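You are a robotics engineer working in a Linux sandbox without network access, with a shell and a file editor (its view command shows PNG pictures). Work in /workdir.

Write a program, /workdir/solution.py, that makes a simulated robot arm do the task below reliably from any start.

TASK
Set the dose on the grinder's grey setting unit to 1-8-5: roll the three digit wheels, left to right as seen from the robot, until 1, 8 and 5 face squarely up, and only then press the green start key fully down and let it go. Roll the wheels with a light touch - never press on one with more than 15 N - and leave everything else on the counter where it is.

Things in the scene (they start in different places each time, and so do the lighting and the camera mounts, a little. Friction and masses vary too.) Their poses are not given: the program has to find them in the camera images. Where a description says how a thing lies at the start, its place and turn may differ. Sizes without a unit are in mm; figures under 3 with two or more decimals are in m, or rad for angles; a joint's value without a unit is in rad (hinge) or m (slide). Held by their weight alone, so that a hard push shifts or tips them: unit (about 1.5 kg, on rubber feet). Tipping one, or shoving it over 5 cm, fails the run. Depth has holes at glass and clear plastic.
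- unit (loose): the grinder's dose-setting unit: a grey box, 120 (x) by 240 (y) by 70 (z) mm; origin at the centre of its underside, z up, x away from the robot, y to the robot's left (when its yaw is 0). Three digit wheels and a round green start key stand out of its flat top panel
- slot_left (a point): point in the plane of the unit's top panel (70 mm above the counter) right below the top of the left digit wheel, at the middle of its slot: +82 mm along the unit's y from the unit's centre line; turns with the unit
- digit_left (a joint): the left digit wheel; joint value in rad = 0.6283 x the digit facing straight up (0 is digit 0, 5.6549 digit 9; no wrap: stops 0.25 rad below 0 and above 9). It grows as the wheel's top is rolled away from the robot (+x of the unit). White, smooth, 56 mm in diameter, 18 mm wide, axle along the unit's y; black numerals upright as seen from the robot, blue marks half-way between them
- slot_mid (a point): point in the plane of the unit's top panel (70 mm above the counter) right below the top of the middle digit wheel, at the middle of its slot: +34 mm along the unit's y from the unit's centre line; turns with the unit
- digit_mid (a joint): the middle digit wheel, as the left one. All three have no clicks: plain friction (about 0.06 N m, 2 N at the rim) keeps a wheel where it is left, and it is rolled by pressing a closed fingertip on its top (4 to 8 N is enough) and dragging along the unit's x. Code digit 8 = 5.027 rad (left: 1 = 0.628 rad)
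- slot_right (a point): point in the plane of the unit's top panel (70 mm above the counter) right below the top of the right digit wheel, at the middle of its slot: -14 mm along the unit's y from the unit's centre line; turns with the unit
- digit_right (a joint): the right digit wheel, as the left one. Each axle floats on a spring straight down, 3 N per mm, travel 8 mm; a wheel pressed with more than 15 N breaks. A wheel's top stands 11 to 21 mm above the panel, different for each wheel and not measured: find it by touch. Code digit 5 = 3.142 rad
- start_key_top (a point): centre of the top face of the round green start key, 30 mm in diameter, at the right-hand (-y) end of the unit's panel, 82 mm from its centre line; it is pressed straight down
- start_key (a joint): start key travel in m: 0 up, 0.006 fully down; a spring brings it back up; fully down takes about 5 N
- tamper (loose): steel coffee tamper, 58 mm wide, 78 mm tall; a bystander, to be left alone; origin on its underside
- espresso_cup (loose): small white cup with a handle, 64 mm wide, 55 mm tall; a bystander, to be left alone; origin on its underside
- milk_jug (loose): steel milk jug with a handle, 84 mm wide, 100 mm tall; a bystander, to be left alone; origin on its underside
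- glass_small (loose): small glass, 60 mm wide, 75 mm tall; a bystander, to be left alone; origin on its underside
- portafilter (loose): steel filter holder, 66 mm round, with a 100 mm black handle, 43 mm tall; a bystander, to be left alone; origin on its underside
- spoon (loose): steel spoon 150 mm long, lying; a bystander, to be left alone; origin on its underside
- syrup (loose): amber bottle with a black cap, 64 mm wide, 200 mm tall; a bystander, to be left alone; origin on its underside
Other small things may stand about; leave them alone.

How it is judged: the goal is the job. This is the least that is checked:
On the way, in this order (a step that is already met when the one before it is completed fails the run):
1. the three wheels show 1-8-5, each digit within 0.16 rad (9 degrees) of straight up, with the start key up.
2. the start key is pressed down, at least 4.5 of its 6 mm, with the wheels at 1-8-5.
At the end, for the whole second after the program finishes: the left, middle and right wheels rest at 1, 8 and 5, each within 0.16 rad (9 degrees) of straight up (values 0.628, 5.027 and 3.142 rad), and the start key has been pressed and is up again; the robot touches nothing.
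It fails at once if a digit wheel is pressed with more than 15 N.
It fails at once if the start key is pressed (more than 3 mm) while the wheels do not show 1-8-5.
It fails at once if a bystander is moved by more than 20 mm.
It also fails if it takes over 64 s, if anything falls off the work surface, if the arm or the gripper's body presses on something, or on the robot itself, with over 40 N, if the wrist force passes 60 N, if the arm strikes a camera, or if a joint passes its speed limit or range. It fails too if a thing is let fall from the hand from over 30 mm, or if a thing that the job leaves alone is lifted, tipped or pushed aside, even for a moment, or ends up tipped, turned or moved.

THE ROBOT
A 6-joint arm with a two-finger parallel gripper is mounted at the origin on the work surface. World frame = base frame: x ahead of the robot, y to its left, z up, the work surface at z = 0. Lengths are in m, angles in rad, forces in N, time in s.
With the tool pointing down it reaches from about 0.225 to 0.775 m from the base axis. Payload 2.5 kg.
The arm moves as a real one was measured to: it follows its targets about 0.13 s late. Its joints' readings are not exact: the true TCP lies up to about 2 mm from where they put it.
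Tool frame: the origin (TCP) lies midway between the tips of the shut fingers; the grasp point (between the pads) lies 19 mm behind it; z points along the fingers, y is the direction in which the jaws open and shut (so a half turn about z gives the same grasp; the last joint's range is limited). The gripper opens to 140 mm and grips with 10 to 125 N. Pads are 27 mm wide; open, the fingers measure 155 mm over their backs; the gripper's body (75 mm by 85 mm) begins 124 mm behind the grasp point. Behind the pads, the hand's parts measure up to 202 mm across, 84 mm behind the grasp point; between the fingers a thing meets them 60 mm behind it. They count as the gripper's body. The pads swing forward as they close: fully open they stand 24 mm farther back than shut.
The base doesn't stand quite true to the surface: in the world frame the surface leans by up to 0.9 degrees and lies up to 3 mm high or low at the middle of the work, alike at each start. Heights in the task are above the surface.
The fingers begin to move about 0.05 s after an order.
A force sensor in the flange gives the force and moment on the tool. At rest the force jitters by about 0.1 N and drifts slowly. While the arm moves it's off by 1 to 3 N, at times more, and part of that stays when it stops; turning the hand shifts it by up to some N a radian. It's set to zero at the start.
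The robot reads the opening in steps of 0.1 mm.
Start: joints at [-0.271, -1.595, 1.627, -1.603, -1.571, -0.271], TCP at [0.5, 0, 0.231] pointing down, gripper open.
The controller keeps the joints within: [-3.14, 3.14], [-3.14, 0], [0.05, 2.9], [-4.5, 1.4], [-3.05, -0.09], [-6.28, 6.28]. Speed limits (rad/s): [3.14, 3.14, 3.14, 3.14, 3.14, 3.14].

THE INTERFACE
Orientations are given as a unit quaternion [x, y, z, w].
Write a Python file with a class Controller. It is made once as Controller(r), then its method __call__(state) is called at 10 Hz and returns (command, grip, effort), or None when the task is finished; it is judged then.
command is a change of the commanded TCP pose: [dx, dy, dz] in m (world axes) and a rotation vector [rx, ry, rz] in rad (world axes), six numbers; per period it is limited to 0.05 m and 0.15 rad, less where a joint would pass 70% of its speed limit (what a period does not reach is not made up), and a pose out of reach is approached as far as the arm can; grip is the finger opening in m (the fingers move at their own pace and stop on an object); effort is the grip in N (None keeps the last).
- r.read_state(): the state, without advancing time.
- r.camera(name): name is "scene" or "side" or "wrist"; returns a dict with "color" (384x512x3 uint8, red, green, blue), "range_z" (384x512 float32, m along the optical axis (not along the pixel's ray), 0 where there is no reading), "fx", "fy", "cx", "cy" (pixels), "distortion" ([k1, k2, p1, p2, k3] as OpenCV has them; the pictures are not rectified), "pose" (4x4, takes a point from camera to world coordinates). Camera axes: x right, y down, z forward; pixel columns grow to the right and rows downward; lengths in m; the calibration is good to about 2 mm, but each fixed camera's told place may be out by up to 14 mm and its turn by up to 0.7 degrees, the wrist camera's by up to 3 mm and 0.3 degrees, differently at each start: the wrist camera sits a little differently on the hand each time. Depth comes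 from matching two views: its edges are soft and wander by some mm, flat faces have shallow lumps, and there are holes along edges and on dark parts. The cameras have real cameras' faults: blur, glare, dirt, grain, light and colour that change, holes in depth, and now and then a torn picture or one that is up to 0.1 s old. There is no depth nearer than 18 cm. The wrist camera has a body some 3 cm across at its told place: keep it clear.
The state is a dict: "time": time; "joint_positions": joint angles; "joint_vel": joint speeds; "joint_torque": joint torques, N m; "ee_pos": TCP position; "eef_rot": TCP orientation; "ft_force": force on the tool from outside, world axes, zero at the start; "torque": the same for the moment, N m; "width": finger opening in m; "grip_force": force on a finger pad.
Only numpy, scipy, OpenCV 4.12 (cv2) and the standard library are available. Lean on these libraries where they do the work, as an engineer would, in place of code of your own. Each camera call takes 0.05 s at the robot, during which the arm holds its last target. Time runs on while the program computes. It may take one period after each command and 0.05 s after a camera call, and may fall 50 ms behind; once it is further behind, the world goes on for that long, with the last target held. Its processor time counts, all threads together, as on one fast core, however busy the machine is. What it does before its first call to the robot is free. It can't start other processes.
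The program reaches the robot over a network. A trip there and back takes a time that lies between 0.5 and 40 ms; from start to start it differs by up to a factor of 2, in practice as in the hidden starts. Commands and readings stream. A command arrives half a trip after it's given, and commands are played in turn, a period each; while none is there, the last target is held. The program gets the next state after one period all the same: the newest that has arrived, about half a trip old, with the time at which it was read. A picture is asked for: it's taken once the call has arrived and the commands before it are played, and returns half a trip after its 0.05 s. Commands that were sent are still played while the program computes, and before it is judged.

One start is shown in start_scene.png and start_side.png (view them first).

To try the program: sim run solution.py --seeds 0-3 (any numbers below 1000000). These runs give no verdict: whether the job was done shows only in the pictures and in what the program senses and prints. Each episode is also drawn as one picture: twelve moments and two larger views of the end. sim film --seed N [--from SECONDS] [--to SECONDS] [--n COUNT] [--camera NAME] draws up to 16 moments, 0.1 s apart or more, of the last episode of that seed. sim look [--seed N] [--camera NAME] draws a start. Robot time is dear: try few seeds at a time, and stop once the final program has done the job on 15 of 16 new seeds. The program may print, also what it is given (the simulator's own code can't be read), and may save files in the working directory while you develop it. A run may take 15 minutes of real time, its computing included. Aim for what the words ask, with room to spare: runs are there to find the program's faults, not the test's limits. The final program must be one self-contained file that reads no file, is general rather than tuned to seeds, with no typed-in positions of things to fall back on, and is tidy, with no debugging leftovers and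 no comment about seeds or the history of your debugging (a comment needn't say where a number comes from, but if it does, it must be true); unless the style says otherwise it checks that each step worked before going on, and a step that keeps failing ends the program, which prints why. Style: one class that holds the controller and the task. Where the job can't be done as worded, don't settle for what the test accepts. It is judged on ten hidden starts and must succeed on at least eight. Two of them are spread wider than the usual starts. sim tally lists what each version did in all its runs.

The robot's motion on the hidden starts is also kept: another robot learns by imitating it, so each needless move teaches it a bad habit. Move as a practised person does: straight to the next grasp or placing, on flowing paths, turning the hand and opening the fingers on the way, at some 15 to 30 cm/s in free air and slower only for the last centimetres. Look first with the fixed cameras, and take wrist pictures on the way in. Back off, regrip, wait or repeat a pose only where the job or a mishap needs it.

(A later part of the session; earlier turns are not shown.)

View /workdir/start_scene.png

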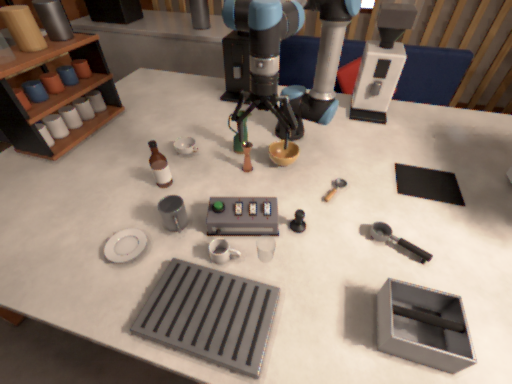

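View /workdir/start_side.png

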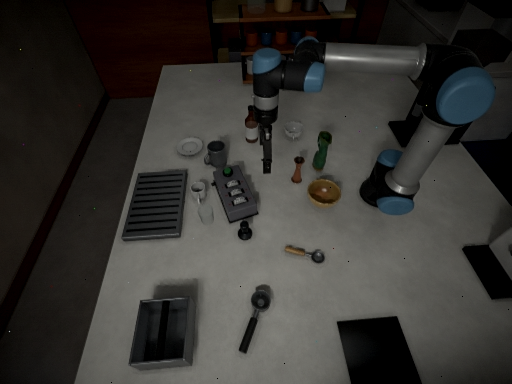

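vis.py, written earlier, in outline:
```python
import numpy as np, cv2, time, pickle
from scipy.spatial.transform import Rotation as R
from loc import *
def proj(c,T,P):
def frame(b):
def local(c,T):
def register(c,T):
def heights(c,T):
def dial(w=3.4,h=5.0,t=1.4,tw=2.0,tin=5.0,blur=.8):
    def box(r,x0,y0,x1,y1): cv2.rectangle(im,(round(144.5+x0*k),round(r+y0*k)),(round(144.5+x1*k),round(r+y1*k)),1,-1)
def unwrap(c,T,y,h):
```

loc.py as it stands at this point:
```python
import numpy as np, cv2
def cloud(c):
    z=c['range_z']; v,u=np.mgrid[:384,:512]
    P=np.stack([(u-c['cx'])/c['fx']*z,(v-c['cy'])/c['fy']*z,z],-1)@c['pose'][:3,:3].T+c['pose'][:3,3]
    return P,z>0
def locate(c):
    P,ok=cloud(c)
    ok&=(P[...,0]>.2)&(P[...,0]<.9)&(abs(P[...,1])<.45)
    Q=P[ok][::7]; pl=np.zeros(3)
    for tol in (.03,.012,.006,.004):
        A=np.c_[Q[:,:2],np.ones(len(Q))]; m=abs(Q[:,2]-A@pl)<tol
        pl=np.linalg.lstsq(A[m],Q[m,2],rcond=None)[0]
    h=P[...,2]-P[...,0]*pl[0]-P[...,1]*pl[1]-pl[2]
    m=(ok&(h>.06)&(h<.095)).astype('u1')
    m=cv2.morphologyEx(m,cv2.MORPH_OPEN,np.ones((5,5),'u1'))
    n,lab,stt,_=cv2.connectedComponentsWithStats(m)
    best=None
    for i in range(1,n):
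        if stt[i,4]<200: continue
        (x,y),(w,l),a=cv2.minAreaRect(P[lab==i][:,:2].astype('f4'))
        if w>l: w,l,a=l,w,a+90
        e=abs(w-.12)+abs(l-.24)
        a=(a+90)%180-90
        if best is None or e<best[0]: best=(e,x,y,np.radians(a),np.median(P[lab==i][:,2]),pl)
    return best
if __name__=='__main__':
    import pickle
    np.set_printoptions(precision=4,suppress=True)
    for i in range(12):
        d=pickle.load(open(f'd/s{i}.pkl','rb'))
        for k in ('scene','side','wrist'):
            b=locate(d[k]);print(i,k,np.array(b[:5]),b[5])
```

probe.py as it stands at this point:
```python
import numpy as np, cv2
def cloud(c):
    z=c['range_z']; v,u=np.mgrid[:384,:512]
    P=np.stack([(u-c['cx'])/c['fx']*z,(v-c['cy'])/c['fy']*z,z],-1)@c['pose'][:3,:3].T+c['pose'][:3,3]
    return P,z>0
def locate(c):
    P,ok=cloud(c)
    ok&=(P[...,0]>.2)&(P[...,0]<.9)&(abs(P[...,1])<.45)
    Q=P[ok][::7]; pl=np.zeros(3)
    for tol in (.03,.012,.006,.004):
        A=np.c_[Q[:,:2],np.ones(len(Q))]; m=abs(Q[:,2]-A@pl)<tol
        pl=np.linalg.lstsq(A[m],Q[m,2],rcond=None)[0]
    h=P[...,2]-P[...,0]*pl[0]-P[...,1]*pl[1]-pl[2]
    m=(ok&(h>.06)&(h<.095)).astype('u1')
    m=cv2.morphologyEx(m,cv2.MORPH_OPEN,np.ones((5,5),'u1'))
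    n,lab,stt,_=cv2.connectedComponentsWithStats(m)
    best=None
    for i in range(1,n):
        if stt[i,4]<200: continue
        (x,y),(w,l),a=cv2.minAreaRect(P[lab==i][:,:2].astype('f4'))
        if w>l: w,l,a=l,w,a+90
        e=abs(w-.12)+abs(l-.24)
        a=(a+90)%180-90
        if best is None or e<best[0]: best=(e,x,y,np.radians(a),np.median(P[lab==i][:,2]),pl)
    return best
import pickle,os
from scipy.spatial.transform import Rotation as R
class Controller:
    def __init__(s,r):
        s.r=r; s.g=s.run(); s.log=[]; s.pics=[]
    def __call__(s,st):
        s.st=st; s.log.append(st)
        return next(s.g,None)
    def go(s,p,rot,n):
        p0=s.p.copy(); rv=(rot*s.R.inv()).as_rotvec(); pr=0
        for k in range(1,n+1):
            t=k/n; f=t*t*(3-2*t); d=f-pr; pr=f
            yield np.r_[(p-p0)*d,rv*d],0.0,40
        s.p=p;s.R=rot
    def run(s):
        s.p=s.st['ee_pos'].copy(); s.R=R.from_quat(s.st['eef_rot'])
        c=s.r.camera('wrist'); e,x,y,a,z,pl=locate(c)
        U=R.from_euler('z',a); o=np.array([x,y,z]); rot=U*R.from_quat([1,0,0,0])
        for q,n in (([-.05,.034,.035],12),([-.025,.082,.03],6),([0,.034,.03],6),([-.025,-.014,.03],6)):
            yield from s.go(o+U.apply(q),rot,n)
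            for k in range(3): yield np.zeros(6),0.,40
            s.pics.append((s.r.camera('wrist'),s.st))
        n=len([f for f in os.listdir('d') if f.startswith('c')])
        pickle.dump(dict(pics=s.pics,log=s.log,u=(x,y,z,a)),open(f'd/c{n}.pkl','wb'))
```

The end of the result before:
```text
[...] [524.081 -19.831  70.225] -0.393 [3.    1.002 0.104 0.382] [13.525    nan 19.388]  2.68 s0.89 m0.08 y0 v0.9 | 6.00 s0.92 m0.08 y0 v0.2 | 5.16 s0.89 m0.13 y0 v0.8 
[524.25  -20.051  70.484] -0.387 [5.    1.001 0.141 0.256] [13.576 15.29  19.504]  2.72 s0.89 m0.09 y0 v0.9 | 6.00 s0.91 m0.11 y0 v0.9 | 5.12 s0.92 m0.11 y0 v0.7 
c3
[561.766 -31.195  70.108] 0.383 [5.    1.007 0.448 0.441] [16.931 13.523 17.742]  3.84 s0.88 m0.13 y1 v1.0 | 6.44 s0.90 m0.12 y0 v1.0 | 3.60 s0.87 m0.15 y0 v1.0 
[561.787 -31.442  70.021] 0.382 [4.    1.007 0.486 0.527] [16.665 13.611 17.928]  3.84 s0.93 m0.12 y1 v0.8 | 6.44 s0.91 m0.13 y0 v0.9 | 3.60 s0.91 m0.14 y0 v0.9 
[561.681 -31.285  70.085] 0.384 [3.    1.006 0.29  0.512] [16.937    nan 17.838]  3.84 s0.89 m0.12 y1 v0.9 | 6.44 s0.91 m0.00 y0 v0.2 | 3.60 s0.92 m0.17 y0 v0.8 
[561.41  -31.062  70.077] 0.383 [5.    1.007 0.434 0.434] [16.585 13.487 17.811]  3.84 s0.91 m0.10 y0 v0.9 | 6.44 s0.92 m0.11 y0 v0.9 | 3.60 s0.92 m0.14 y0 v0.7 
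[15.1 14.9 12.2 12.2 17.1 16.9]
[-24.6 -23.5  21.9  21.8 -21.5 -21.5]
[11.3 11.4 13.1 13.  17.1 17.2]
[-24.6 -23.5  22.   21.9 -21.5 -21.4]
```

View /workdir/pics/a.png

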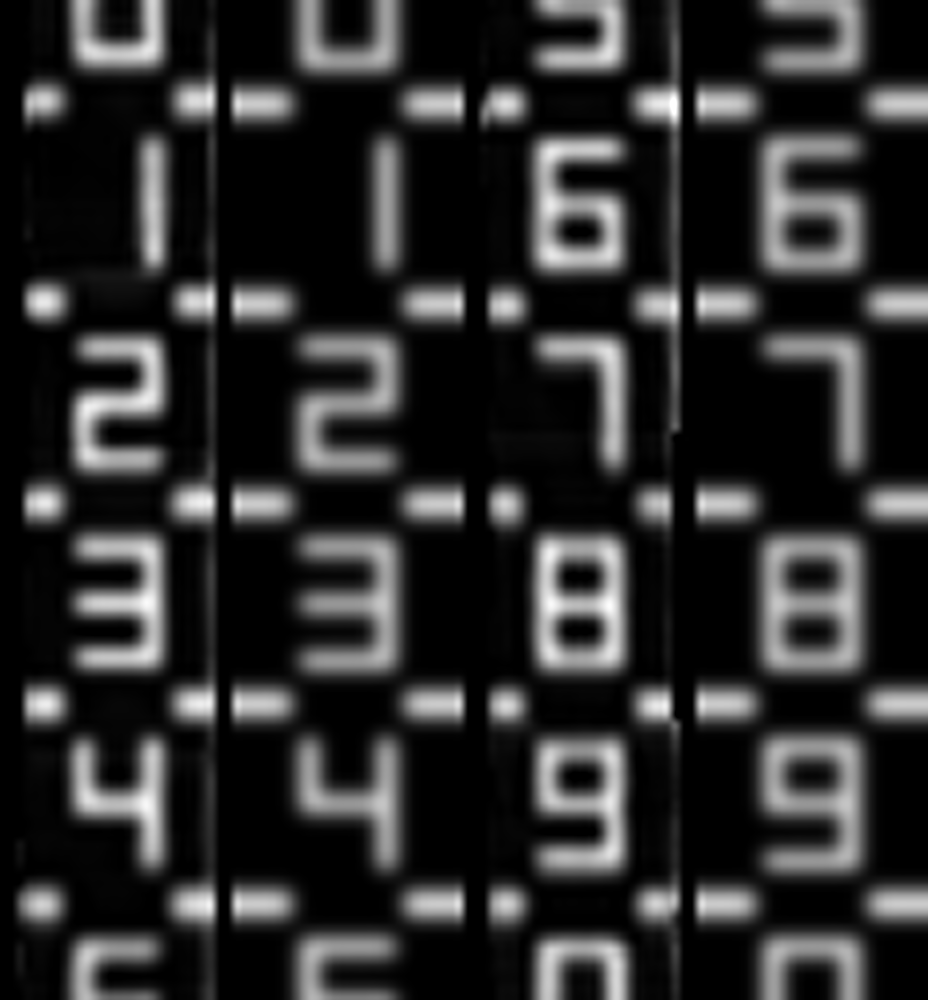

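```bash
cd /workdir; python3 - <<'E'
from vis import *
import itertools
av=np.load('av.npy')[:,4:25];o=[]
for p in itertools.product((2.9,3.1,3.3),(4.7,4.85,5.0),(1.2,1.6),(1.6,2,2.4),(4.8,5.2,5.6),(.6,.75,.9)):
    o.append((np.corrcoef(av.ravel(),dial(*p)[ROWS:2*ROWS,4:25].ravel())[0,1],p))
print(sorted(o)[-5:])
E
cat > solution.py <<'E'
"""Sets the grinder's three digit wheels to 1-8-5, then presses the start key.

The unit is found by its outline in depth. Each wrist picture is registered on the panel's six
red marks, and a wheel is read by unwrapping its rim and matching it with a drawn dial. The shut
fingertips roll a wheel like a rack on a pinion, at a depth that is found and kept by touch.

Panel frame: origin at the centre of the unit's top panel, axes as the unit's. Units: m, rad, N.
"""
from collections import deque

import cv2
import numpy as np
from scipy.interpolate import BPoly
from scipy.spatial.transform import Rotation

PERIOD = 0.1
UP = np.array([0.0, 0.0, 1.0])

# The unit
CODE = (1, 8, 5)
NAMES = ("left", "middle", "right")
UNIT_SIZE = (0.120, 0.240)
PANEL_HEIGHT = 0.070
WHEEL_Y = (0.082, 0.034, -0.014)
WHEEL_RADIUS = 0.028
WHEEL_TOPS = (0.011, 0.021)
WHEEL_SPRING = 3000.0
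PITCH = 2 * np.pi / 10
KEY_Y = -0.082
KEY_TRAVEL = 0.006
MARKS = np.array([(x, y) for x in (0.042, -0.042) for y in WHEEL_Y])

# The dial: seven-segment numerals, drawn in square cells, DIAL_ROWS of them round the rim
DIAL_ROWS = 250
DIAL_STEP = 2 * np.pi / DIAL_ROWS
CELL = DIAL_STEP * WHEEL_RADIUS
HALF_ARC = 34  # cells read to each side of a wheel's top
NUMERALS = ("abcdef", "bc", "abged", "abgcd", "fgbc", "afgcd", "afgedc", "abc", "abcdefg", "abcdfg")
SEGMENTS = {"a": (-1, -1, 1, -1), "b": (1, -1, 1, 0), "c": (1, 0, 1, 1), "d": (-1, 1, 1, 1),
            "e": (-1, 0, -1, 1), "f": (-1, -1, -1, 0), "g": (-1, 0, 1, 0)}

# The robot
HAND_OUTLINE = np.array([(270, 202), (289, 202), (296, 217), (320, 226), (400, 275), (512, 384),
                         (100, 384), (150, 300), (250, 226), (265, 220)])  # shut, in wrist pixels
TIP_HALF_LENGTH = 0.013
ARM_STIFFNESS = 9000.0
GRIP_EFFORT = 40.0

# The way the job is done
SPEED = 0.28
ACCELERATION = 0.7
TURN_RATE = 0.9
TOUCH_SPEED = 0.015
ROLL_SPEED = 0.04
LONGEST_STROKE = 0.046
ROLL_FORCE = 6.5
ROLL_FORCE_LIMIT = 11.5
KEY_FORCE = 9.0
TOLERANCE = 0.06
MAX_STROKES = 12  # for each wheel
TIME_LIMIT = 60.0


class Controller:
    def __init__(self, r):
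        self.robot = r
        self.dial = self._draw_dial()
        self.past_hand = np.ones((384, 512), np.uint8)
        cv2.fillPoly(self.past_hand, [HAND_OUTLINE], 0)

        self.state = None
        self.target = None  # commanded TCP position and orientation, world frame
        self.attitude = None
        self.velocity = np.zeros(3)
        self.free_force = deque([0.0], maxlen=3)  # latest vertical force readings in free air

        self.panel = None  # 4x4, panel frame to world
        self.angles = np.full(3, np.nan)
        self.seen = np.zeros(3, bool)  # read from a picture since it was last touched
        self.tops = np.full(3, np.nan)  # heights above the panel, as the camera has them
        self.key_top = np.nan
        self.touch_offset = None  # a height found by touch, less the same height by camera
        self.steps = self._run()

    def __call__(self, state):
        self.state = state
        return next(self.steps, None)

    # ------------------------------------------------------------------ the task

    def _run(self):
        self.target = np.array(self.state["ee_pos"], float)
        self.attitude = Rotation.from_quat(self.state["eef_rot"])
        try:
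            self._find_unit()
            yield from self._survey()
            yield from self._set_wheels()
            yield from self._press_key()
            print("Done: the wheels show", np.round(self.angles / PITCH, 2), "and the key was pressed.")
        except RuntimeError as problem:
            print("Stopped:", problem)
            if self.panel is not None:
                yield from self._fly([self._commanded() + 0.04 * UP])

    def _survey(self, wheel=0):
        """Looks from beside a wheel, and from other spots if need be, until all are read."""
        for x, y, z in ((-0.025, -0.024, 0.05), (-0.05, -0.045, 0.04), (-0.045, 0.0, 0.04),
                        (-0.075, -0.03, 0.05)):
            here, spot = self._commanded(), np.array([x, WHEEL_Y[wheel] + y, z])
            level = max(z, (2 * here[2] + z) / 3)
            yield from self._fly([np.r_[(here[:2] + 2 * spot[:2]) / 3, level], spot], 0.03)
            for _ in range(2):
                self._look(relocate=True)
                if self.seen.all() and np.isfinite(self.key_top):
                    return
                yield self._command(self._commanded())
        raise RuntimeError("the panel could not be read from any viewpoint.")

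    def _set_wheels(self):
        """Rolls the wheels in turn. Ends just above the key, with all three seen to be right."""
        strokes = np.zeros(3, int)
        last = None
        while True:
            if self.state["time"] > TIME_LIMIT:
                raise RuntimeError("out of time before the wheels were set.")
            wheel, travel = self._next_stroke()
            if wheel is None:
                yield from self._hop(0.0, KEY_Y, self.key_top)
            else:
                yield from self._hop(-travel / 2, WHEEL_Y[wheel],
                                     self.tops[wheel] - self._drop(travel / 2))
            if wheel != last and not self.seen.all():
                self._look()
                if not self.seen.all():
                    yield from self._survey(int(np.argmin(self.seen)))
                    continue
                if self._next_stroke()[0] != wheel:
                    continue
            if wheel is None:
                return
            strokes[wheel] += 1
            if strokes[wheel] > MAX_STROKES:
                raise RuntimeError(f"the {NAMES[wheel]} wheel does not follow the finger.")
            yield from self._roll(wheel, self._next_stroke()[1])
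            last = wheel

    def _next_stroke(self):
        """The leftmost wheel that is wrong, and the signed length of its next stroke."""
        errors = np.array(CODE) * PITCH - self.angles
        wrong = np.flatnonzero(abs(errors) > TOLERANCE)
        if not len(wrong):
            return None, 0.0
        travel = errors[wrong[0]] * WHEEL_RADIUS
        return int(wrong[0]), travel / np.ceil(abs(travel) / LONGEST_STROKE)

    def _roll(self, wheel, travel):
        """Touches down on a wheel, drags its top by `travel` along x and lifts off."""
        zero = np.median(self.free_force)
        depth = ROLL_FORCE / WHEEL_SPRING + ROLL_FORCE / ARM_STIFFNESS
        start, y, _ = self._commanded()
        self.seen[wheel] = False

        def felt():
            force = self.state["ft_force"][2] - zero
            x, _, z = self._measured()
            return force, z + self._drop(x) + max(force, 0.0) / WHEEL_SPRING

        force, top = felt()
        while force < ROLL_FORCE / 2:
            if top < self.tops[wheel] - 0.007:
                raise RuntimeError(f"the {NAMES[wheel]} wheel was not felt where it was seen.")
            z = max(top - self._drop(start) - depth, self._commanded()[2] - TOUCH_SPEED * PERIOD)
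            yield self._command([start, y, min(z, self._commanded()[2])])
            force, top = felt()

        count = max(3, int(np.ceil(abs(travel) / ROLL_SPEED / PERIOD)))
        x = start
        for share in (1 - np.cos(np.pi * np.arange(1, count + 1) / count)) / 2:
            x = start + share * travel
            yield self._command([x, y, top - self._drop(x) - depth])
            force, top_now = felt()
            top += 0.5 * (top_now - top)
            if force > ROLL_FORCE_LIMIT:
                break
        self.angles[wheel] += (x - start) / WHEEL_RADIUS
        self.touch_offset = top - self.tops[wheel]
        for height in (-depth / 3, 0.003):
            yield self._command([x, y, top - self._drop(x) + height])

    def _press_key(self):
        """Presses the key to its stop, withdraws, and checks the outcome."""
        zero = np.median(self.free_force)
        top = self.key_top + (self.touch_offset or 0.0)
        lead = 1.4 * KEY_FORCE / ARM_STIFFNESS  # caps the force at the key's hard stop
        for _ in range(40):
            z = self._measured()[2]
            if self.state["ft_force"][2] - zero > KEY_FORCE or z < top - KEY_TRAVEL - 0.004:
                break
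            lowest = min(top - KEY_TRAVEL + 0.001, z - lead)
            yield self._command([0.0, KEY_Y, max(lowest, self._commanded()[2] - 0.02 * PERIOD)])
        if self.state["ft_force"][2] - zero < KEY_FORCE or z > top - KEY_TRAVEL / 2:
            raise RuntimeError("the start key was not felt to go down to its stop.")

        yield self._command(self._commanded() + 0.003 * UP)
        yield from self._fly([[0.0, KEY_Y, top + 0.03], [-0.03, KEY_Y, top + 0.04]])
        height_before = self.key_top
        self._look()
        if self.key_top < height_before - KEY_TRAVEL / 2:
            raise RuntimeError("the start key did not come back up.")

    @staticmethod
    def _drop(x):
        """How far below a wheel's top the flat fingertip meets the rim, when it is x off centre."""
        overhang = np.clip(abs(x) - TIP_HALF_LENGTH, 0.0, WHEEL_RADIUS / 2)
        return WHEEL_RADIUS - np.sqrt(WHEEL_RADIUS ** 2 - overhang ** 2)

    # ------------------------------------------------------------------ motion

    def _commanded(self):
        return (self.target - self.panel[:3, 3]) @ self.panel[:3, :3]

    def _measured(self):
        return (self.state["ee_pos"] - self.panel[:3, 3]) @ self.panel[:3, :3]

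    def _command(self, point, turn=(0.0, 0.0, 0.0)):
        """The order that takes the shut fingertips to a point in the panel frame."""
        step = self.panel[:3, :3] @ np.asarray(point) + self.panel[:3, 3] - self.target
        self.target = self.target + step
        self.velocity = step / PERIOD
        self.attitude = Rotation.from_rotvec(turn) * self.attitude
        return np.r_[step, turn], 0.0, GRIP_EFFORT

    def _fly(self, points, end_speed=0.0):
        """Follows the Bezier curve with these control points, squaring the hand to the panel."""
        control = np.vstack([self._commanded(), *points])
        path = BPoly(control[:, None], [0, 1])(np.linspace(0, 1, 200))
        along = np.r_[0, np.cumsum(np.linalg.norm(np.diff(path, axis=0), axis=1))]
        speed = np.sqrt(np.minimum(self.velocity @ self.velocity + 2 * ACCELERATION * along,
                                   end_speed ** 2 + 2 * ACCELERATION * (along[-1] - along)))
        speed = np.clip(speed, 0.005, SPEED)
        times = np.r_[0, np.cumsum(2 * np.diff(along) / (speed[1:] + speed[:-1]))]

        square = Rotation.from_matrix(self.panel[:3, :3] * [1, -1, -1])
        turn = (square * self.attitude.inv()).as_rotvec()
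        count = int(np.ceil(max(times[-1], np.linalg.norm(turn) / TURN_RATE, PERIOD) / PERIOD))
        shares = np.arange(count + 1) / count
        for share, turned in zip(shares[1:], np.diff((1 - np.cos(np.pi * shares)) / 2)):
            point = [np.interp(share * times[-1], times, column) for column in path.T]
            yield self._command(point, turn * turned)
            self.free_force.append(self.state["ft_force"][2])

    def _hop(self, x, y, top):
        """Arcs over the wheels to just above a surface that the camera has at height `top`."""
        here = self._commanded()
        offset, gap = (0.0, 0.004) if self.touch_offset is None else (self.touch_offset, 0.002)
        passed = [t for t, wheel_y in zip(self.tops, WHEEL_Y)
                  if min(here[1], y) - 0.02 < wheel_y < max(here[1], y) + 0.02]
        level = max(passed + [top]) + offset + 0.012
        points = [[x, y, level], [x, y, top + offset + gap]]
        if here[2] < level:
            points.insert(0, [here[0], here[1], level])
        yield from self._fly(points, TOUCH_SPEED)

    # ------------------------------------------------------------------ finding the unit

    def _find_unit(self):
        """A first panel frame: from a fixed camera, sharpened by the wrist camera if it can."""
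        for _ in range(3):
            found = (self._outline(self.robot.camera("scene"))[0]
                     or self._outline(self.robot.camera("side"))[0])
            near, counter = self._outline(self.robot.camera("wrist"), slack=0.012)
            if near and (not found or np.hypot(near[0] - found[0], near[1] - found[1]) < 0.05):
                found = near
            if found:
                x, y, yaw = found
                normal = np.r_[-counter[:2], 1.0]
                lean = Rotation.align_vectors([normal], [UP])[0]
                self.panel = np.eye(4)
                self.panel[:3, :3] = (lean * Rotation.from_euler("z", yaw)).as_matrix()
                self.panel[:3, 3] = x, y, counter @ [x, y, 1] + PANEL_HEIGHT
                return
        raise RuntimeError("no camera shows the setting unit.")

    def _outline(self, picture, slack=0.035):
        """(x, y, yaw) of the panel or None, and the counter's plane as z = a x + b y + c."""
        points = self._cloud(picture)
        points = points[(points[:, 0] > 0.15) & (np.hypot(points[:, 0], points[:, 1]) < 0.95)]
        flat = np.c_[points[:, :2], np.ones(len(points))]
        counter = np.zeros(3)
        for band in (0.03, 0.012, 0.006, 0.004):
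            on = np.flatnonzero(abs(points[:, 2] - flat @ counter) < band)[::7]
            counter = np.linalg.lstsq(flat[on], points[on, 2], rcond=None)[0]
        height = points[:, 2] - flat @ counter - PANEL_HEIGHT
        level = points[(height > -0.010) & (height < 0.025), :2].astype(np.float32)

        cells = ((level + 1) / 0.004).astype(int)
        plan = np.zeros((500, 500), np.uint8)
        plan[cells[:, 0], cells[:, 1]] = 1
        plan = cv2.morphologyEx(plan, cv2.MORPH_CLOSE, np.ones((4, 4), np.uint8))
        plan = cv2.morphologyEx(plan, cv2.MORPH_OPEN,
                                cv2.getStructuringElement(cv2.MORPH_ELLIPSE, (13, 13)))
        count, labels = cv2.connectedComponents(plan)
        best = None
        for label in range(1, count):
            patch = level[labels[cells[:, 0], cells[:, 1]] == label]
            (x, y), (width, length), degrees = cv2.minAreaRect(patch)
            if width > length:
                width, length, degrees = length, width, degrees + 90
            misfit = abs(width - UNIT_SIZE[0]) + abs(length - UNIT_SIZE[1])
            if misfit < slack:
                slack, best = misfit, (x, y, np.radians((degrees + 90) % 180 - 90))
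        return best, counter

    @staticmethod
    def _cloud(picture, mask=True):
        """World points of the pixels that have depth."""
        v, u = np.nonzero((picture["range_z"] > 0) & mask)
        rays = np.c_[(u - picture["cx"]) / picture["fx"], (v - picture["cy"]) / picture["fy"],
                     np.ones(len(u))]
        pose = picture["pose"]
        return (rays * picture["range_z"][v, u][:, None]) @ pose[:3, :3].T + pose[:3, 3]

    # ------------------------------------------------------------------ reading the panel

    def _look(self, relocate=False):
        """Takes a wrist picture and updates all that it shows clearly."""
        picture = self.robot.camera("wrist")
        cloud = self._cloud(picture, self.past_hand > 0)
        frame = self._register(picture, cloud)
        if frame is None:
            return
        if relocate:
            self.panel = frame
        x, y, z = ((cloud - frame[:3, 3]) @ frame[:3, :3]).T
        on_key = (x ** 2 + (y - KEY_Y) ** 2 < 0.010 ** 2) & (z > 0.002)
        if on_key.sum() > 20:
            self.key_top = np.median(z[on_key])
        for wheel, wheel_y in enumerate(WHEEL_Y):
            on_rim = (abs(y - wheel_y) < 0.004) & (abs(x) < 0.012) & (z > 0.004)
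            if np.isnan(self.tops[wheel]) and on_rim.sum() > 20:
                sag = WHEEL_RADIUS - np.sqrt(WHEEL_RADIUS ** 2 - x[on_rim] ** 2)
                self.tops[wheel] = np.median(z[on_rim] + sag)
            if np.isfinite(self.tops[wheel]) and not self.seen[wheel]:
                angle = self._read_wheel(picture, frame, wheel)
                if angle is not None:
                    self.angles[wheel], self.seen[wheel] = angle, True

    def _register(self, picture, cloud):
        """The panel frame in this picture: height from depth, the rest from the red marks."""
        frame = self.panel.copy()
        x, y, z = ((cloud - frame[:3, 3]) @ frame[:3, :3]).T
        z = z[(abs(x) < 0.05) & (abs(y) < 0.11) & (abs(z) < 0.035)]
        if len(z) < 500:
            return None
        z = z[abs(z - np.median(z)) < 0.003]
        frame[:3, 3] += np.median(z) * frame[:3, 2]

        reach = 25  # mm searched; the panel is resampled at one cell a mm
        gx, gy = np.mgrid[-80:81, -50:119] * 1e-3
        image, visible = self._sample(picture, frame, np.dstack([gx, gy, 0 * gx]))
        if not visible.any():
            return None
        red = np.log((image[..., 0] + 10) / (image[..., 1] + 10))
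        red = (red - np.median(red[visible])) * visible
        spots = np.sqrt(np.maximum(cv2.blur(red, (5, 9)) - cv2.blur(red, (15, 19)), 0))
        cells = np.rint((MARKS - [gx[0, 0], gy[0, 0]]) * 1e3).astype(int)
        votes = sum(spots[i - reach:i + reach + 1, j - reach:j + reach + 1] for i, j in cells)
        cells += np.array(np.unravel_index(votes.argmax(), votes.shape)) - reach

        red = cv2.GaussianBlur(red, (0, 0), 1)
        model, found = [], []
        for mark, (i, j) in zip(MARKS, cells):
            window = np.s_[i - 9:i + 10, j - 6:j + 7]
            weight = red[window] - np.median(red[window])
            if visible[i - 6:i + 7, j - 3:j + 4].all() and weight.max() > 0.06:
                weight = np.maximum(weight - 0.4 * weight.max(), 0)
                model.append(mark @ [1, 1j])
                found.append(np.average(gx[window] + 1j * gy[window], weights=weight))
        model, found = np.array(model), np.array(found)
        while len(model) >= 3:
            yaw = np.angle(np.vdot(model - model.mean(), found - found.mean()))
            shifts = found - model * np.exp(1j * yaw)
            misses = abs(shifts - shifts.mean())
            if misses.max() < 0.0015:
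                frame[:3, 3] += frame[:3, :2] @ [shifts.mean().real, shifts.mean().imag]
                frame[:3, :3] = frame[:3, :3] @ Rotation.from_euler("z", yaw).as_matrix()
                return frame
            model, found = np.delete(model, misses.argmax()), np.delete(found, misses.argmax())
        return None

    def _read_wheel(self, picture, frame, wheel):
        """The wheel's angle, or None if the picture leaves doubt."""
        rows, columns = np.mgrid[-HALF_ARC:HALF_ARC + 1, -11:12]
        normals = np.dstack([-np.sin(rows * DIAL_STEP), 0 * rows, np.cos(rows * DIAL_STEP)])
        rim = WHEEL_RADIUS * normals + [0, WHEEL_Y[wheel], self.tops[wheel] - WHEEL_RADIUS]
        rim[..., 1] -= columns * CELL
        image, visible = self._sample(picture, frame, rim)
        sight = (picture["pose"][:3, 3] - frame[:3, 3]) @ frame[:3, :3] - rim
        facing = (sight * normals).sum(-1) / np.linalg.norm(sight, axis=-1)
        visible &= (rim[..., 2] > 0.002) & (facing > 0.5)
        if visible.mean() < 0.5:
            return None

        green = image[..., 1]
        white = cv2.blur(cv2.morphologyEx(green, cv2.MORPH_CLOSE, np.ones((9, 7), np.uint8)), (3, 3))
        ink = 1 - green / np.maximum(white, 5)
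        scores = cv2.matchTemplate(self.dial, ink, cv2.TM_CCOEFF_NORMED,
                                   mask=visible.astype(np.float32))
        scores = np.nan_to_num(scores, posinf=0).max(1)
        row = scores.argmax()
        scores = np.roll(scores, -row)
        best, rival = scores[0], scores[10:-10].max()
        between = (scores[1] - scores[-1]) / (4 * best - 2 * scores[1] - 2 * scores[-1] + 1e-9)
        angle = ((row + between) * DIAL_STEP + PITCH / 2) % (2 * np.pi) - PITCH / 2
        as_expected = abs(angle - self.angles[wheel]) < PITCH / 3
        return angle if best > 0.6 and best - rival > (0.015 if as_expected else 0.04) else None

    def _sample(self, picture, frame, points):
        """Colours at a grid of points in `frame`, and which of them the hand leaves in view."""
        to_camera = np.linalg.inv(picture["pose"]) @ frame
        seen = points @ to_camera[:3, :3].T + to_camera[:3, 3]
        u = (seen[..., 0] / seen[..., 2] * picture["fx"] + picture["cx"]).astype(np.float32)
        v = (seen[..., 1] / seen[..., 2] * picture["fy"] + picture["cy"]).astype(np.float32)
        image = cv2.remap(picture["color"], u, v, cv2.INTER_CUBIC).astype(np.float32)
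        return image, cv2.remap(self.past_hand, u, v, cv2.INTER_NEAREST) > 0

    @staticmethod
    def _draw_dial():
        """The ink on an unwrapped rim, blurred like a picture; row HALF_ARC is the middle of 0."""
        fine, columns = 10, 29
        canvas = np.zeros((DIAL_ROWS * fine, columns * fine), np.float32)

        def bar(digit, box_mm):
            centre = np.array([columns * fine - 1, fine - 1 + digit * len(canvas) / 5]) / 2
            corners = np.rint(centre + np.reshape(box_mm, (2, 2)) * 1e-3 * fine / CELL).astype(int)
            cv2.rectangle(canvas, corners[0].tolist(), corners[1].tolist(), 1, -1)

        for digit in range(11):
            for segment in NUMERALS[digit % 10]:
                bar(digit, np.multiply(SEGMENTS[segment], [3.1, 4.85] * 2) + [-0.8, -0.8, 0.8, 0.8])
            for side in (-1, 1):
                bar(digit + 0.5, [side * 5.2, -1.0, side * 11.0, 1.0])
        dial = cv2.resize(canvas, (columns, DIAL_ROWS), interpolation=cv2.INTER_AREA)
        dial = np.pad(dial, ((HALF_ARC, HALF_ARC), (0, 0)), mode="wrap")
        return cv2.GaussianBlur(dial, (0, 0), 0.00075 / CELL)
E
cat > mkdev.sh <<'E'
#!/bin/bash
sed 's/^class Controller:/class Base:/' solution.py > dev.py
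cat devtail.py >> dev.py
E
cat > devtail.py <<'E'

import pickle, time, os
np.set_printoptions(precision=2,suppress=True,linewidth=200)
class Spy:
    def __init__(s,r,o): s.r=r; s.o=o
    def camera(s,n):
        c=s.r.camera(n); s.o.pics.append((n,c,s.o.state,None if s.o.panel is None else s.o.panel.copy(),s.o.tops.copy(),s.o.angles.copy())); s.t=time.process_time(); return c
class Controller(Base):
    def __init__(s,r):
        s.pics=[]; s.rec=[]; s.tag=0; s.fr=None
        super().__init__(Spy(r,s))
    def __call__(s,st):
        o=super().__call__(st)
        if s.panel is not None: s.rec.append([st['time'],s.tag,*s._commanded()*1e3,*s._measured()*1e3,*(st['ft_force']@s.panel[:3,:3]),st['width']*1e3])
        if o is None:
            nm='d/r_%d_%d.pkl'%tuple(s.pics[0][1]['pose'][:2,3]*1e5)
            pickle.dump(dict(pics=s.pics,rec=np.array(s.rec)),open(nm,'wb')); print(nm)
        return o
    def _register(s,p,c):
        s.fr=super()._register(p,c); s.d=None if s.fr is None else (s.fr[:3,3]-s.panel[:3,3])@s.panel[:3,:3]*1e3; return s.fr
    def _look(s,*a,**k):
        b=s.angles/PITCH; super()._look(*a,**k)
        print('look t%.1f'%s.state['time'],'shift',s.d,b,'->',s.angles/PITCH,s.seen*1,'tops',s.tops*1e3,'key %.1f'%(s.key_top*1e3),'cpu %.3f'%(time.process_time()-s.robot.t))
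    def _roll(s,w,t):
        n=len(s.rec); z=np.median(s.free_force); s.tag=1+w
        yield from super()._roll(w,t)
        s.tag=0; print(' roll',w,'%.1f off %.1f'%(t*1e3,s.touch_offset*1e3),'F',' '.join('%.1f'%(r[10]-z) for r in s.rec[n:]))
    def _press_key(s):
        n=len(s.rec); s.tag=5; z=np.median(s.free_force)
        try: yield from super()._press_key()
        finally: print(' key',' '.join('%.1f/%.1f'%(r[7]-(s.key_top+s.touch_offset)*1e3,r[10]-z) for r in s.rec[n:-3]))
E
chmod +x mkdev.sh; ./mkdev.sh
python3 - <<'E'
import pickle,numpy as np,solution
c=solution.Controller(None)
for i in range(12):
    d=pickle.load(open(f'd/s{i}.pkl','rb'))
    print([None if (o:=c._outline(d[k],s)[0]) is None else np.round(o,3).tolist() for k,s in(('scene',.035),('side',.035),('wrist',.012))])
E
sim run dev.py --seeds 0-3
```

```text
[(np.float64(0.9772788912676453), (3.1, 4.85, 1.2, 1.6, 4.8, 0.75)), (np.float64(0.9772814512289014), (3.1, 4.85, 1.6, 2.4, 5.2, 0.75)), (np.float64(0.9775813699760588), (3.1, 4.85, 1.2, 1.6, 5.2, 0.75)), (np.float64(0.9781865004448469), (3.1, 4.85, 1.6, 2.4, 5.2, 0.6)), (np.float64(0.9787974045292008), (3.1, 4.85, 1.2, 2, 5.2, 0.75))]
[[0.523, -0.014, -0.418], None, [0.527, -0.018, -0.38]]
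[[0.564, -0.027, 0.38], [0.562, -0.021, 0.377], [0.564, -0.03, 0.391]]
[[0.564, 0.045, -0.137], [0.585, 0.048, -0.137], [0.565, 0.031, -0.113]]
[[0.615, 0.169, 0.135], [0.602, 0.167, 0.128], [0.604, 0.17, 0.124]]
[[0.517, -0.064, 0.039], None, [0.516, -0.062, 0.014]]
[[0.561, -0.058, -0.606], [0.569, -0.052, -0.613], [0.568, -0.06, -0.583]]
[[0.595, 0.16, -0.385], [0.604, 0.163, -0.428], [0.604, 0.151, -0.409]]
[[0.651, 0.08, -0.285], [0.641, 0.087, -0.285], [0.642, 0.074, -0.282]]
[[0.607, 0.046, -0.06], [0.621, 0.057, -0.024], [0.618, 0.036, -0.062]]
[[0.611, 0.222, 0.029], [0.592, 0.215, 0.053], [0.602, 0.222, 0.026]]
[[0.58, -0.058, -0.157], [0.577, -0.046, -0.231], [0.578, -0.072, -0.172]]
[[0.489, -0.027, 0.102], None, [0.491, -0.022, 0.031]]
seed 0: ran (10.46 s)
  peaks (forces smoothed over 0.04 s; joint_speed as a share of its limit): {'wrist_N': 16.8, 'joint_speed': 0.29}
  printed:
    look t0.9 shift [-1.59 -3.07  0.08] [nan nan nan] -> [2.72 6.   5.13] [1 1 1] tops [13.92 15.2  19.38] key 22.0 cpu 0.028
     roll 0 -30.2 off -2.6 F -0.0 -0.1 0.5 -0.4 -0.1 0.1 -0.2 0.1 3.9 6.2 6.0 6.2 6.2 5.8 6.6 6.8 6.3 4.5
    look t3.8 shift [-0.22 -0.26  0.13] [1.   6.   5.13] -> [1.05 6.   5.13] [1 1 1] tops [13.92 15.2  19.38] key 21.9 cpu 0.020
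     roll 1 35.2 off -1.8 F -0.1 0.1 0.7 1.1 3.7 5.2 6.9 7.7 7.9 8.1 7.2 7.1 7.2 7.5 6.5
    look t5.9 shift [-0.44 -0.18  0.32] [1.05 8.   5.13] -> [1.05 8.   5.13] [1 1 1] tops [13.92 15.2  19.38] key 21.6 cpu 0.020
     roll 2 -2.4 off -1.9 F -0.0 -0.5 -0.3 -0.4 2.0 4.8 6.4 7.0 6.7 5.3
    look t7.6 shift [-0.4  -0.22  0.58] [1.05 8.   5.  ] -> [1.05 8.   5.04] [1 1 1] tops [13.92 15.2  19.38] key 21.6 cpu 0.020
    look t9.1 shift [-0.15 -0.17  0.6 ] [1.05 8.   5.04] -> [1.05 8.   5.04] [1 1 1] tops [13.92 15.2  19.38] key 22.0 cpu 0.016
     key 5.2/-0.4 1.8/-0.4 -0.0/0.9 -1.9/2.7 -3.7/3.5 -4.7/4.0 -5.1/4.8 -5.7/6.3 -6.0/14.7 -5.8/7.9 -3.8/2.4 1.5/-0.6
    Done: the wheels show [1.05 8.   5.04] and the key was pressed.
    d/r_116950_18557.pkl
seed 1: ran (15.01 s)
  peaks (forces smoothed over 0.04 s; joint_speed as a share of its limit): {'wrist_N': 13.12, 'joint_speed': 0.15}
  printed:
    look t1.5 shift [-2.44 -0.47  0.95] [nan nan nan] -> [3.77 6.1  5.54] [1 1 1] tops [20.08 11.1  15.93] key 21.7 cpu 0.028
     roll 0 -24.4 off -1.0 F -0.0 -0.7 -0.1 -0.0 0.1 -0.2 2.1 4.5 6.0 6.0 5.8 6.2 5.1 5.8 6.5 4.9
     roll 0 -24.4 off -0.8 F 0.6 0.2 0.3 0.9 2.7 5.0 6.6 6.6 6.5 5.7 6.0 6.7 5.4 5.2
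    look t6.0 shift [-0.2  -0.15  0.11] [1.   6.1  5.54] -> [1.1  6.1  5.54] [1 1 1] tops [20.08 11.1  15.93] key 21.9 cpu 0.016
     roll 0 -1.7 off -0.9 F 0.8 -1.2 -0.4 -0.2 2.3 4.5 6.5 6.6 6.3 4.8
    look t8.3 shift [-0.16 -0.04  0.13] [1.   6.1  5.54] -> [1.04 6.1  5.54] [1 1 1] tops [20.08 11.1  15.93] key 21.8 cpu 0.016
     roll 1 33.4 off -0.8 F 0.0 -0.6 -0.1 -0.3 2.5 5.1 6.2 6.6 7.6 7.3 6.8 5.9 7.3 7.5 7.3 5.7
    look t10.5 shift [-0.64  0.26  0.11] [1.04 8.   5.54] -> [1.04 8.   5.54] [1 1 1] tops [20.08 11.1  15.93] key 21.7 cpu 0.020
     roll 2 -9.4 off -1.0 F -0.2 -1.5 -0.8 -0.9 1.9 4.3 5.8 6.2 5.7 4.2
    look t12.1 shift [-0.58  0.53  0.21] [1.04 8.   5.  ] -> [1.04 8.   5.07] [1 1 1] tops [20.08 11.1  15.93] key 21.7 cpu 0.020
    look t13.7 shift [-0.43  0.47  0.01] [1.04 8.   5.07] -> [1.04 8.   5.07] [1 1 1] tops [20.08 11.1  15.93] key 21.8 cpu 0.016
     key 5.5/-0.9 2.0/0.3 0.3/1.9 -1.6/3.4 -3.4/4.2 -4.4/4.9 -4.8/5.4 -5.4/5.4 -5.6/11.9 -5.4/5.7 -3.4/3.4 1.9/-1.2
    Done: the wheels show [1.04 8.   5.07] and the key was pressed.
    d/r_117625_16629.pkl
seed 2: ran (14.41 s)
  peaks (forces smoothed over 0.04 s; joint_speed as a share of its limit): {'wrist_N': 13.81, 'joint_speed': 0.16}
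  printed:
    look t1.1 shift [-1.2  -0.24 -0.54] [nan nan nan] -> [3.89 6.27 5.69] [1 1 1] tops [14.28 15.76 16.35] key 21.5 cpu 0.032
     roll 0 -25.4 off -1.9 F 0.4 -0.4 0.1 0.6 0.7 0.4 0.9 2.1 4.6 5.7 5.9 5.9 6.0 6.3 6.7 6.7 5.7
     roll 0 -25.4 off -2.4 F 0.6 0.3 0.4 -0.2 1.8 4.5 6.1 6.6 6.1 6.0 5.5 5.3 5.6 5.1
    look t5.7 shift [-0.37 -0.29 -0.23] [1.   6.27 5.69] -> [1.14 6.27 5.69] [1 1 1] tops [14.28 15.76 16.35] key 21.6 cpu 0.020
     roll 0 -2.4 off -2.1 F -0.0 -0.8 -0.3 0.2 2.5 5.3 7.0 6.9 6.6 5.7
    look t7.7 shift [-0.4  -0.08 -0.25] [1.   6.27 5.69] -> [1.05 6.27 5.69] [1 1 1] tops [14.28 15.76 16.35] key 21.6 cpu 0.016
     roll 1 30.5 off -2.5 F -0.1 0.5 0.9 1.0 1.1 3.3 5.7 6.8 6.8 7.0 6.6 7.7 7.1 7.9 6.0
    look t9.8 shift [-0.35 -0.17 -0.45] [1.05 8.   5.69] -> [1.05 8.01 5.69] [1 1 1] tops [14.28 15.76 16.35] key 21.5 cpu 0.020
     roll 2 -12.1 off -2.9 F -0.8 -1.1 -0.4 -1.0 1.5 4.3 6.4 6.2 5.6 6.0 5.4
    look t11.5 shift [-0.09 -0.46 -0.52] [1.05 8.01 5.  ] -> [1.05 8.01 5.08] [1 1 1] tops [14.28 15.76 16.35] key 21.5 cpu 0.016
    look t13.1 shift [ 0.16 -0.71 -0.39] [1.05 8.01 5.08] -> [1.05 8.01 5.08] [1 1 1] tops [14.28 15.76 16.35] key 21.5 cpu 0.012
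     key 5.6/-0.7 2.1/-0.5 0.3/1.3 -1.5/2.3 -3.3/3.6 -4.4/3.4 -4.8/3.8 -5.4/4.3 -5.7/11.2 -5.5/5.0 -3.4/2.5 1.9/-0.9
    Done: the wheels show [1.05 8.01 5.08] and the key was pressed.
    d/r_118648_19808.pkl
seed 3: ran (12.56 s)
  peaks (forces smoothed over 0.04 s; joint_speed as a share of its limit): {'wrist_N': 11.76, 'joint_speed': 0.2}
  printed:
    look t0.9 shift [-2.32 -1.09  1.12] [nan nan nan] -> [3.85 6.45 3.6 ] [1 1 1] tops [17.   13.35 18.07] key 22.1 cpu 0.027
     roll 0 -25.1 off -1.9 F -0.8 -1.3 -0.5 -0.3 -0.5 -0.6 -0.4 2.8 5.2 6.5 6.4 6.9 5.5 6.0 6.8 6.0 5.5
     roll 0 -25.1 off -1.6 F 0.2 -0.8 -0.6 -0.2 3.0 5.8 6.6 6.6 6.0 7.0 6.5 6.4 6.2 5.2
    look t5.5 shift [-0.03 -0.01  0.19] [1.   6.45 3.6 ] -> [1.08 6.45 3.6 ] [1 1 1] tops [17.   13.35 18.07] key 22.0 cpu 0.020
     roll 1 27.3 off -1.3 F 0.1 -0.7 0.0 0.4 3.0 5.4 7.3 7.7 7.3 6.6 7.4 7.6 6.8 6.1
    look t7.5 shift [-0.24  0.37  0.29] [1.08 8.   3.6 ] -> [1.08 7.98 3.6 ] [1 1 1] tops [17.   13.35 18.07] key 22.1 cpu 0.024
     roll 2 24.7 off -1.1 F -0.0 0.5 1.0 0.8 2.8 5.3 6.2 7.2 7.3 7.2 6.4 7.2 7.4 6.2
    look t9.6 shift [-0.56  0.75  0.27] [1.08 7.98 5.  ] -> [1.08 7.98 4.99] [1 1 1] tops [17.   13.35 18.07] key 22.1 cpu 0.020
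    look t11.2 shift [-0.36  0.6   0.06] [1.08 7.98 4.99] -> [1.08 7.98 4.99] [1 1 1] tops [17.   13.35 18.07] key 22.0 cpu 0.012
     key 5.7/0.2 2.1/-0.5 0.3/-0.9 -1.6/2.0 -3.3/2.6 -4.4/2.6 -4.8/3.5 -5.3/3.6 -5.8/3.6 -6.2/9.5 -6.0/3.6 -3.8/1.9 1.4/-2.1
    Done: the wheels show [1.08 7.98 4.99] and the key was pressed.
    d/r_118829_18445.pkl
seed 0 drawn, picture: /workdir/pics/film_22_0.png
seed 1 drawn, picture: /workdir/pics/film_22_1.png
seed 2 drawn, picture: /workdir/pics/film_22_2.png
seed 3 drawn, picture: /workdir/pics/film_22_3.png
4 run
```

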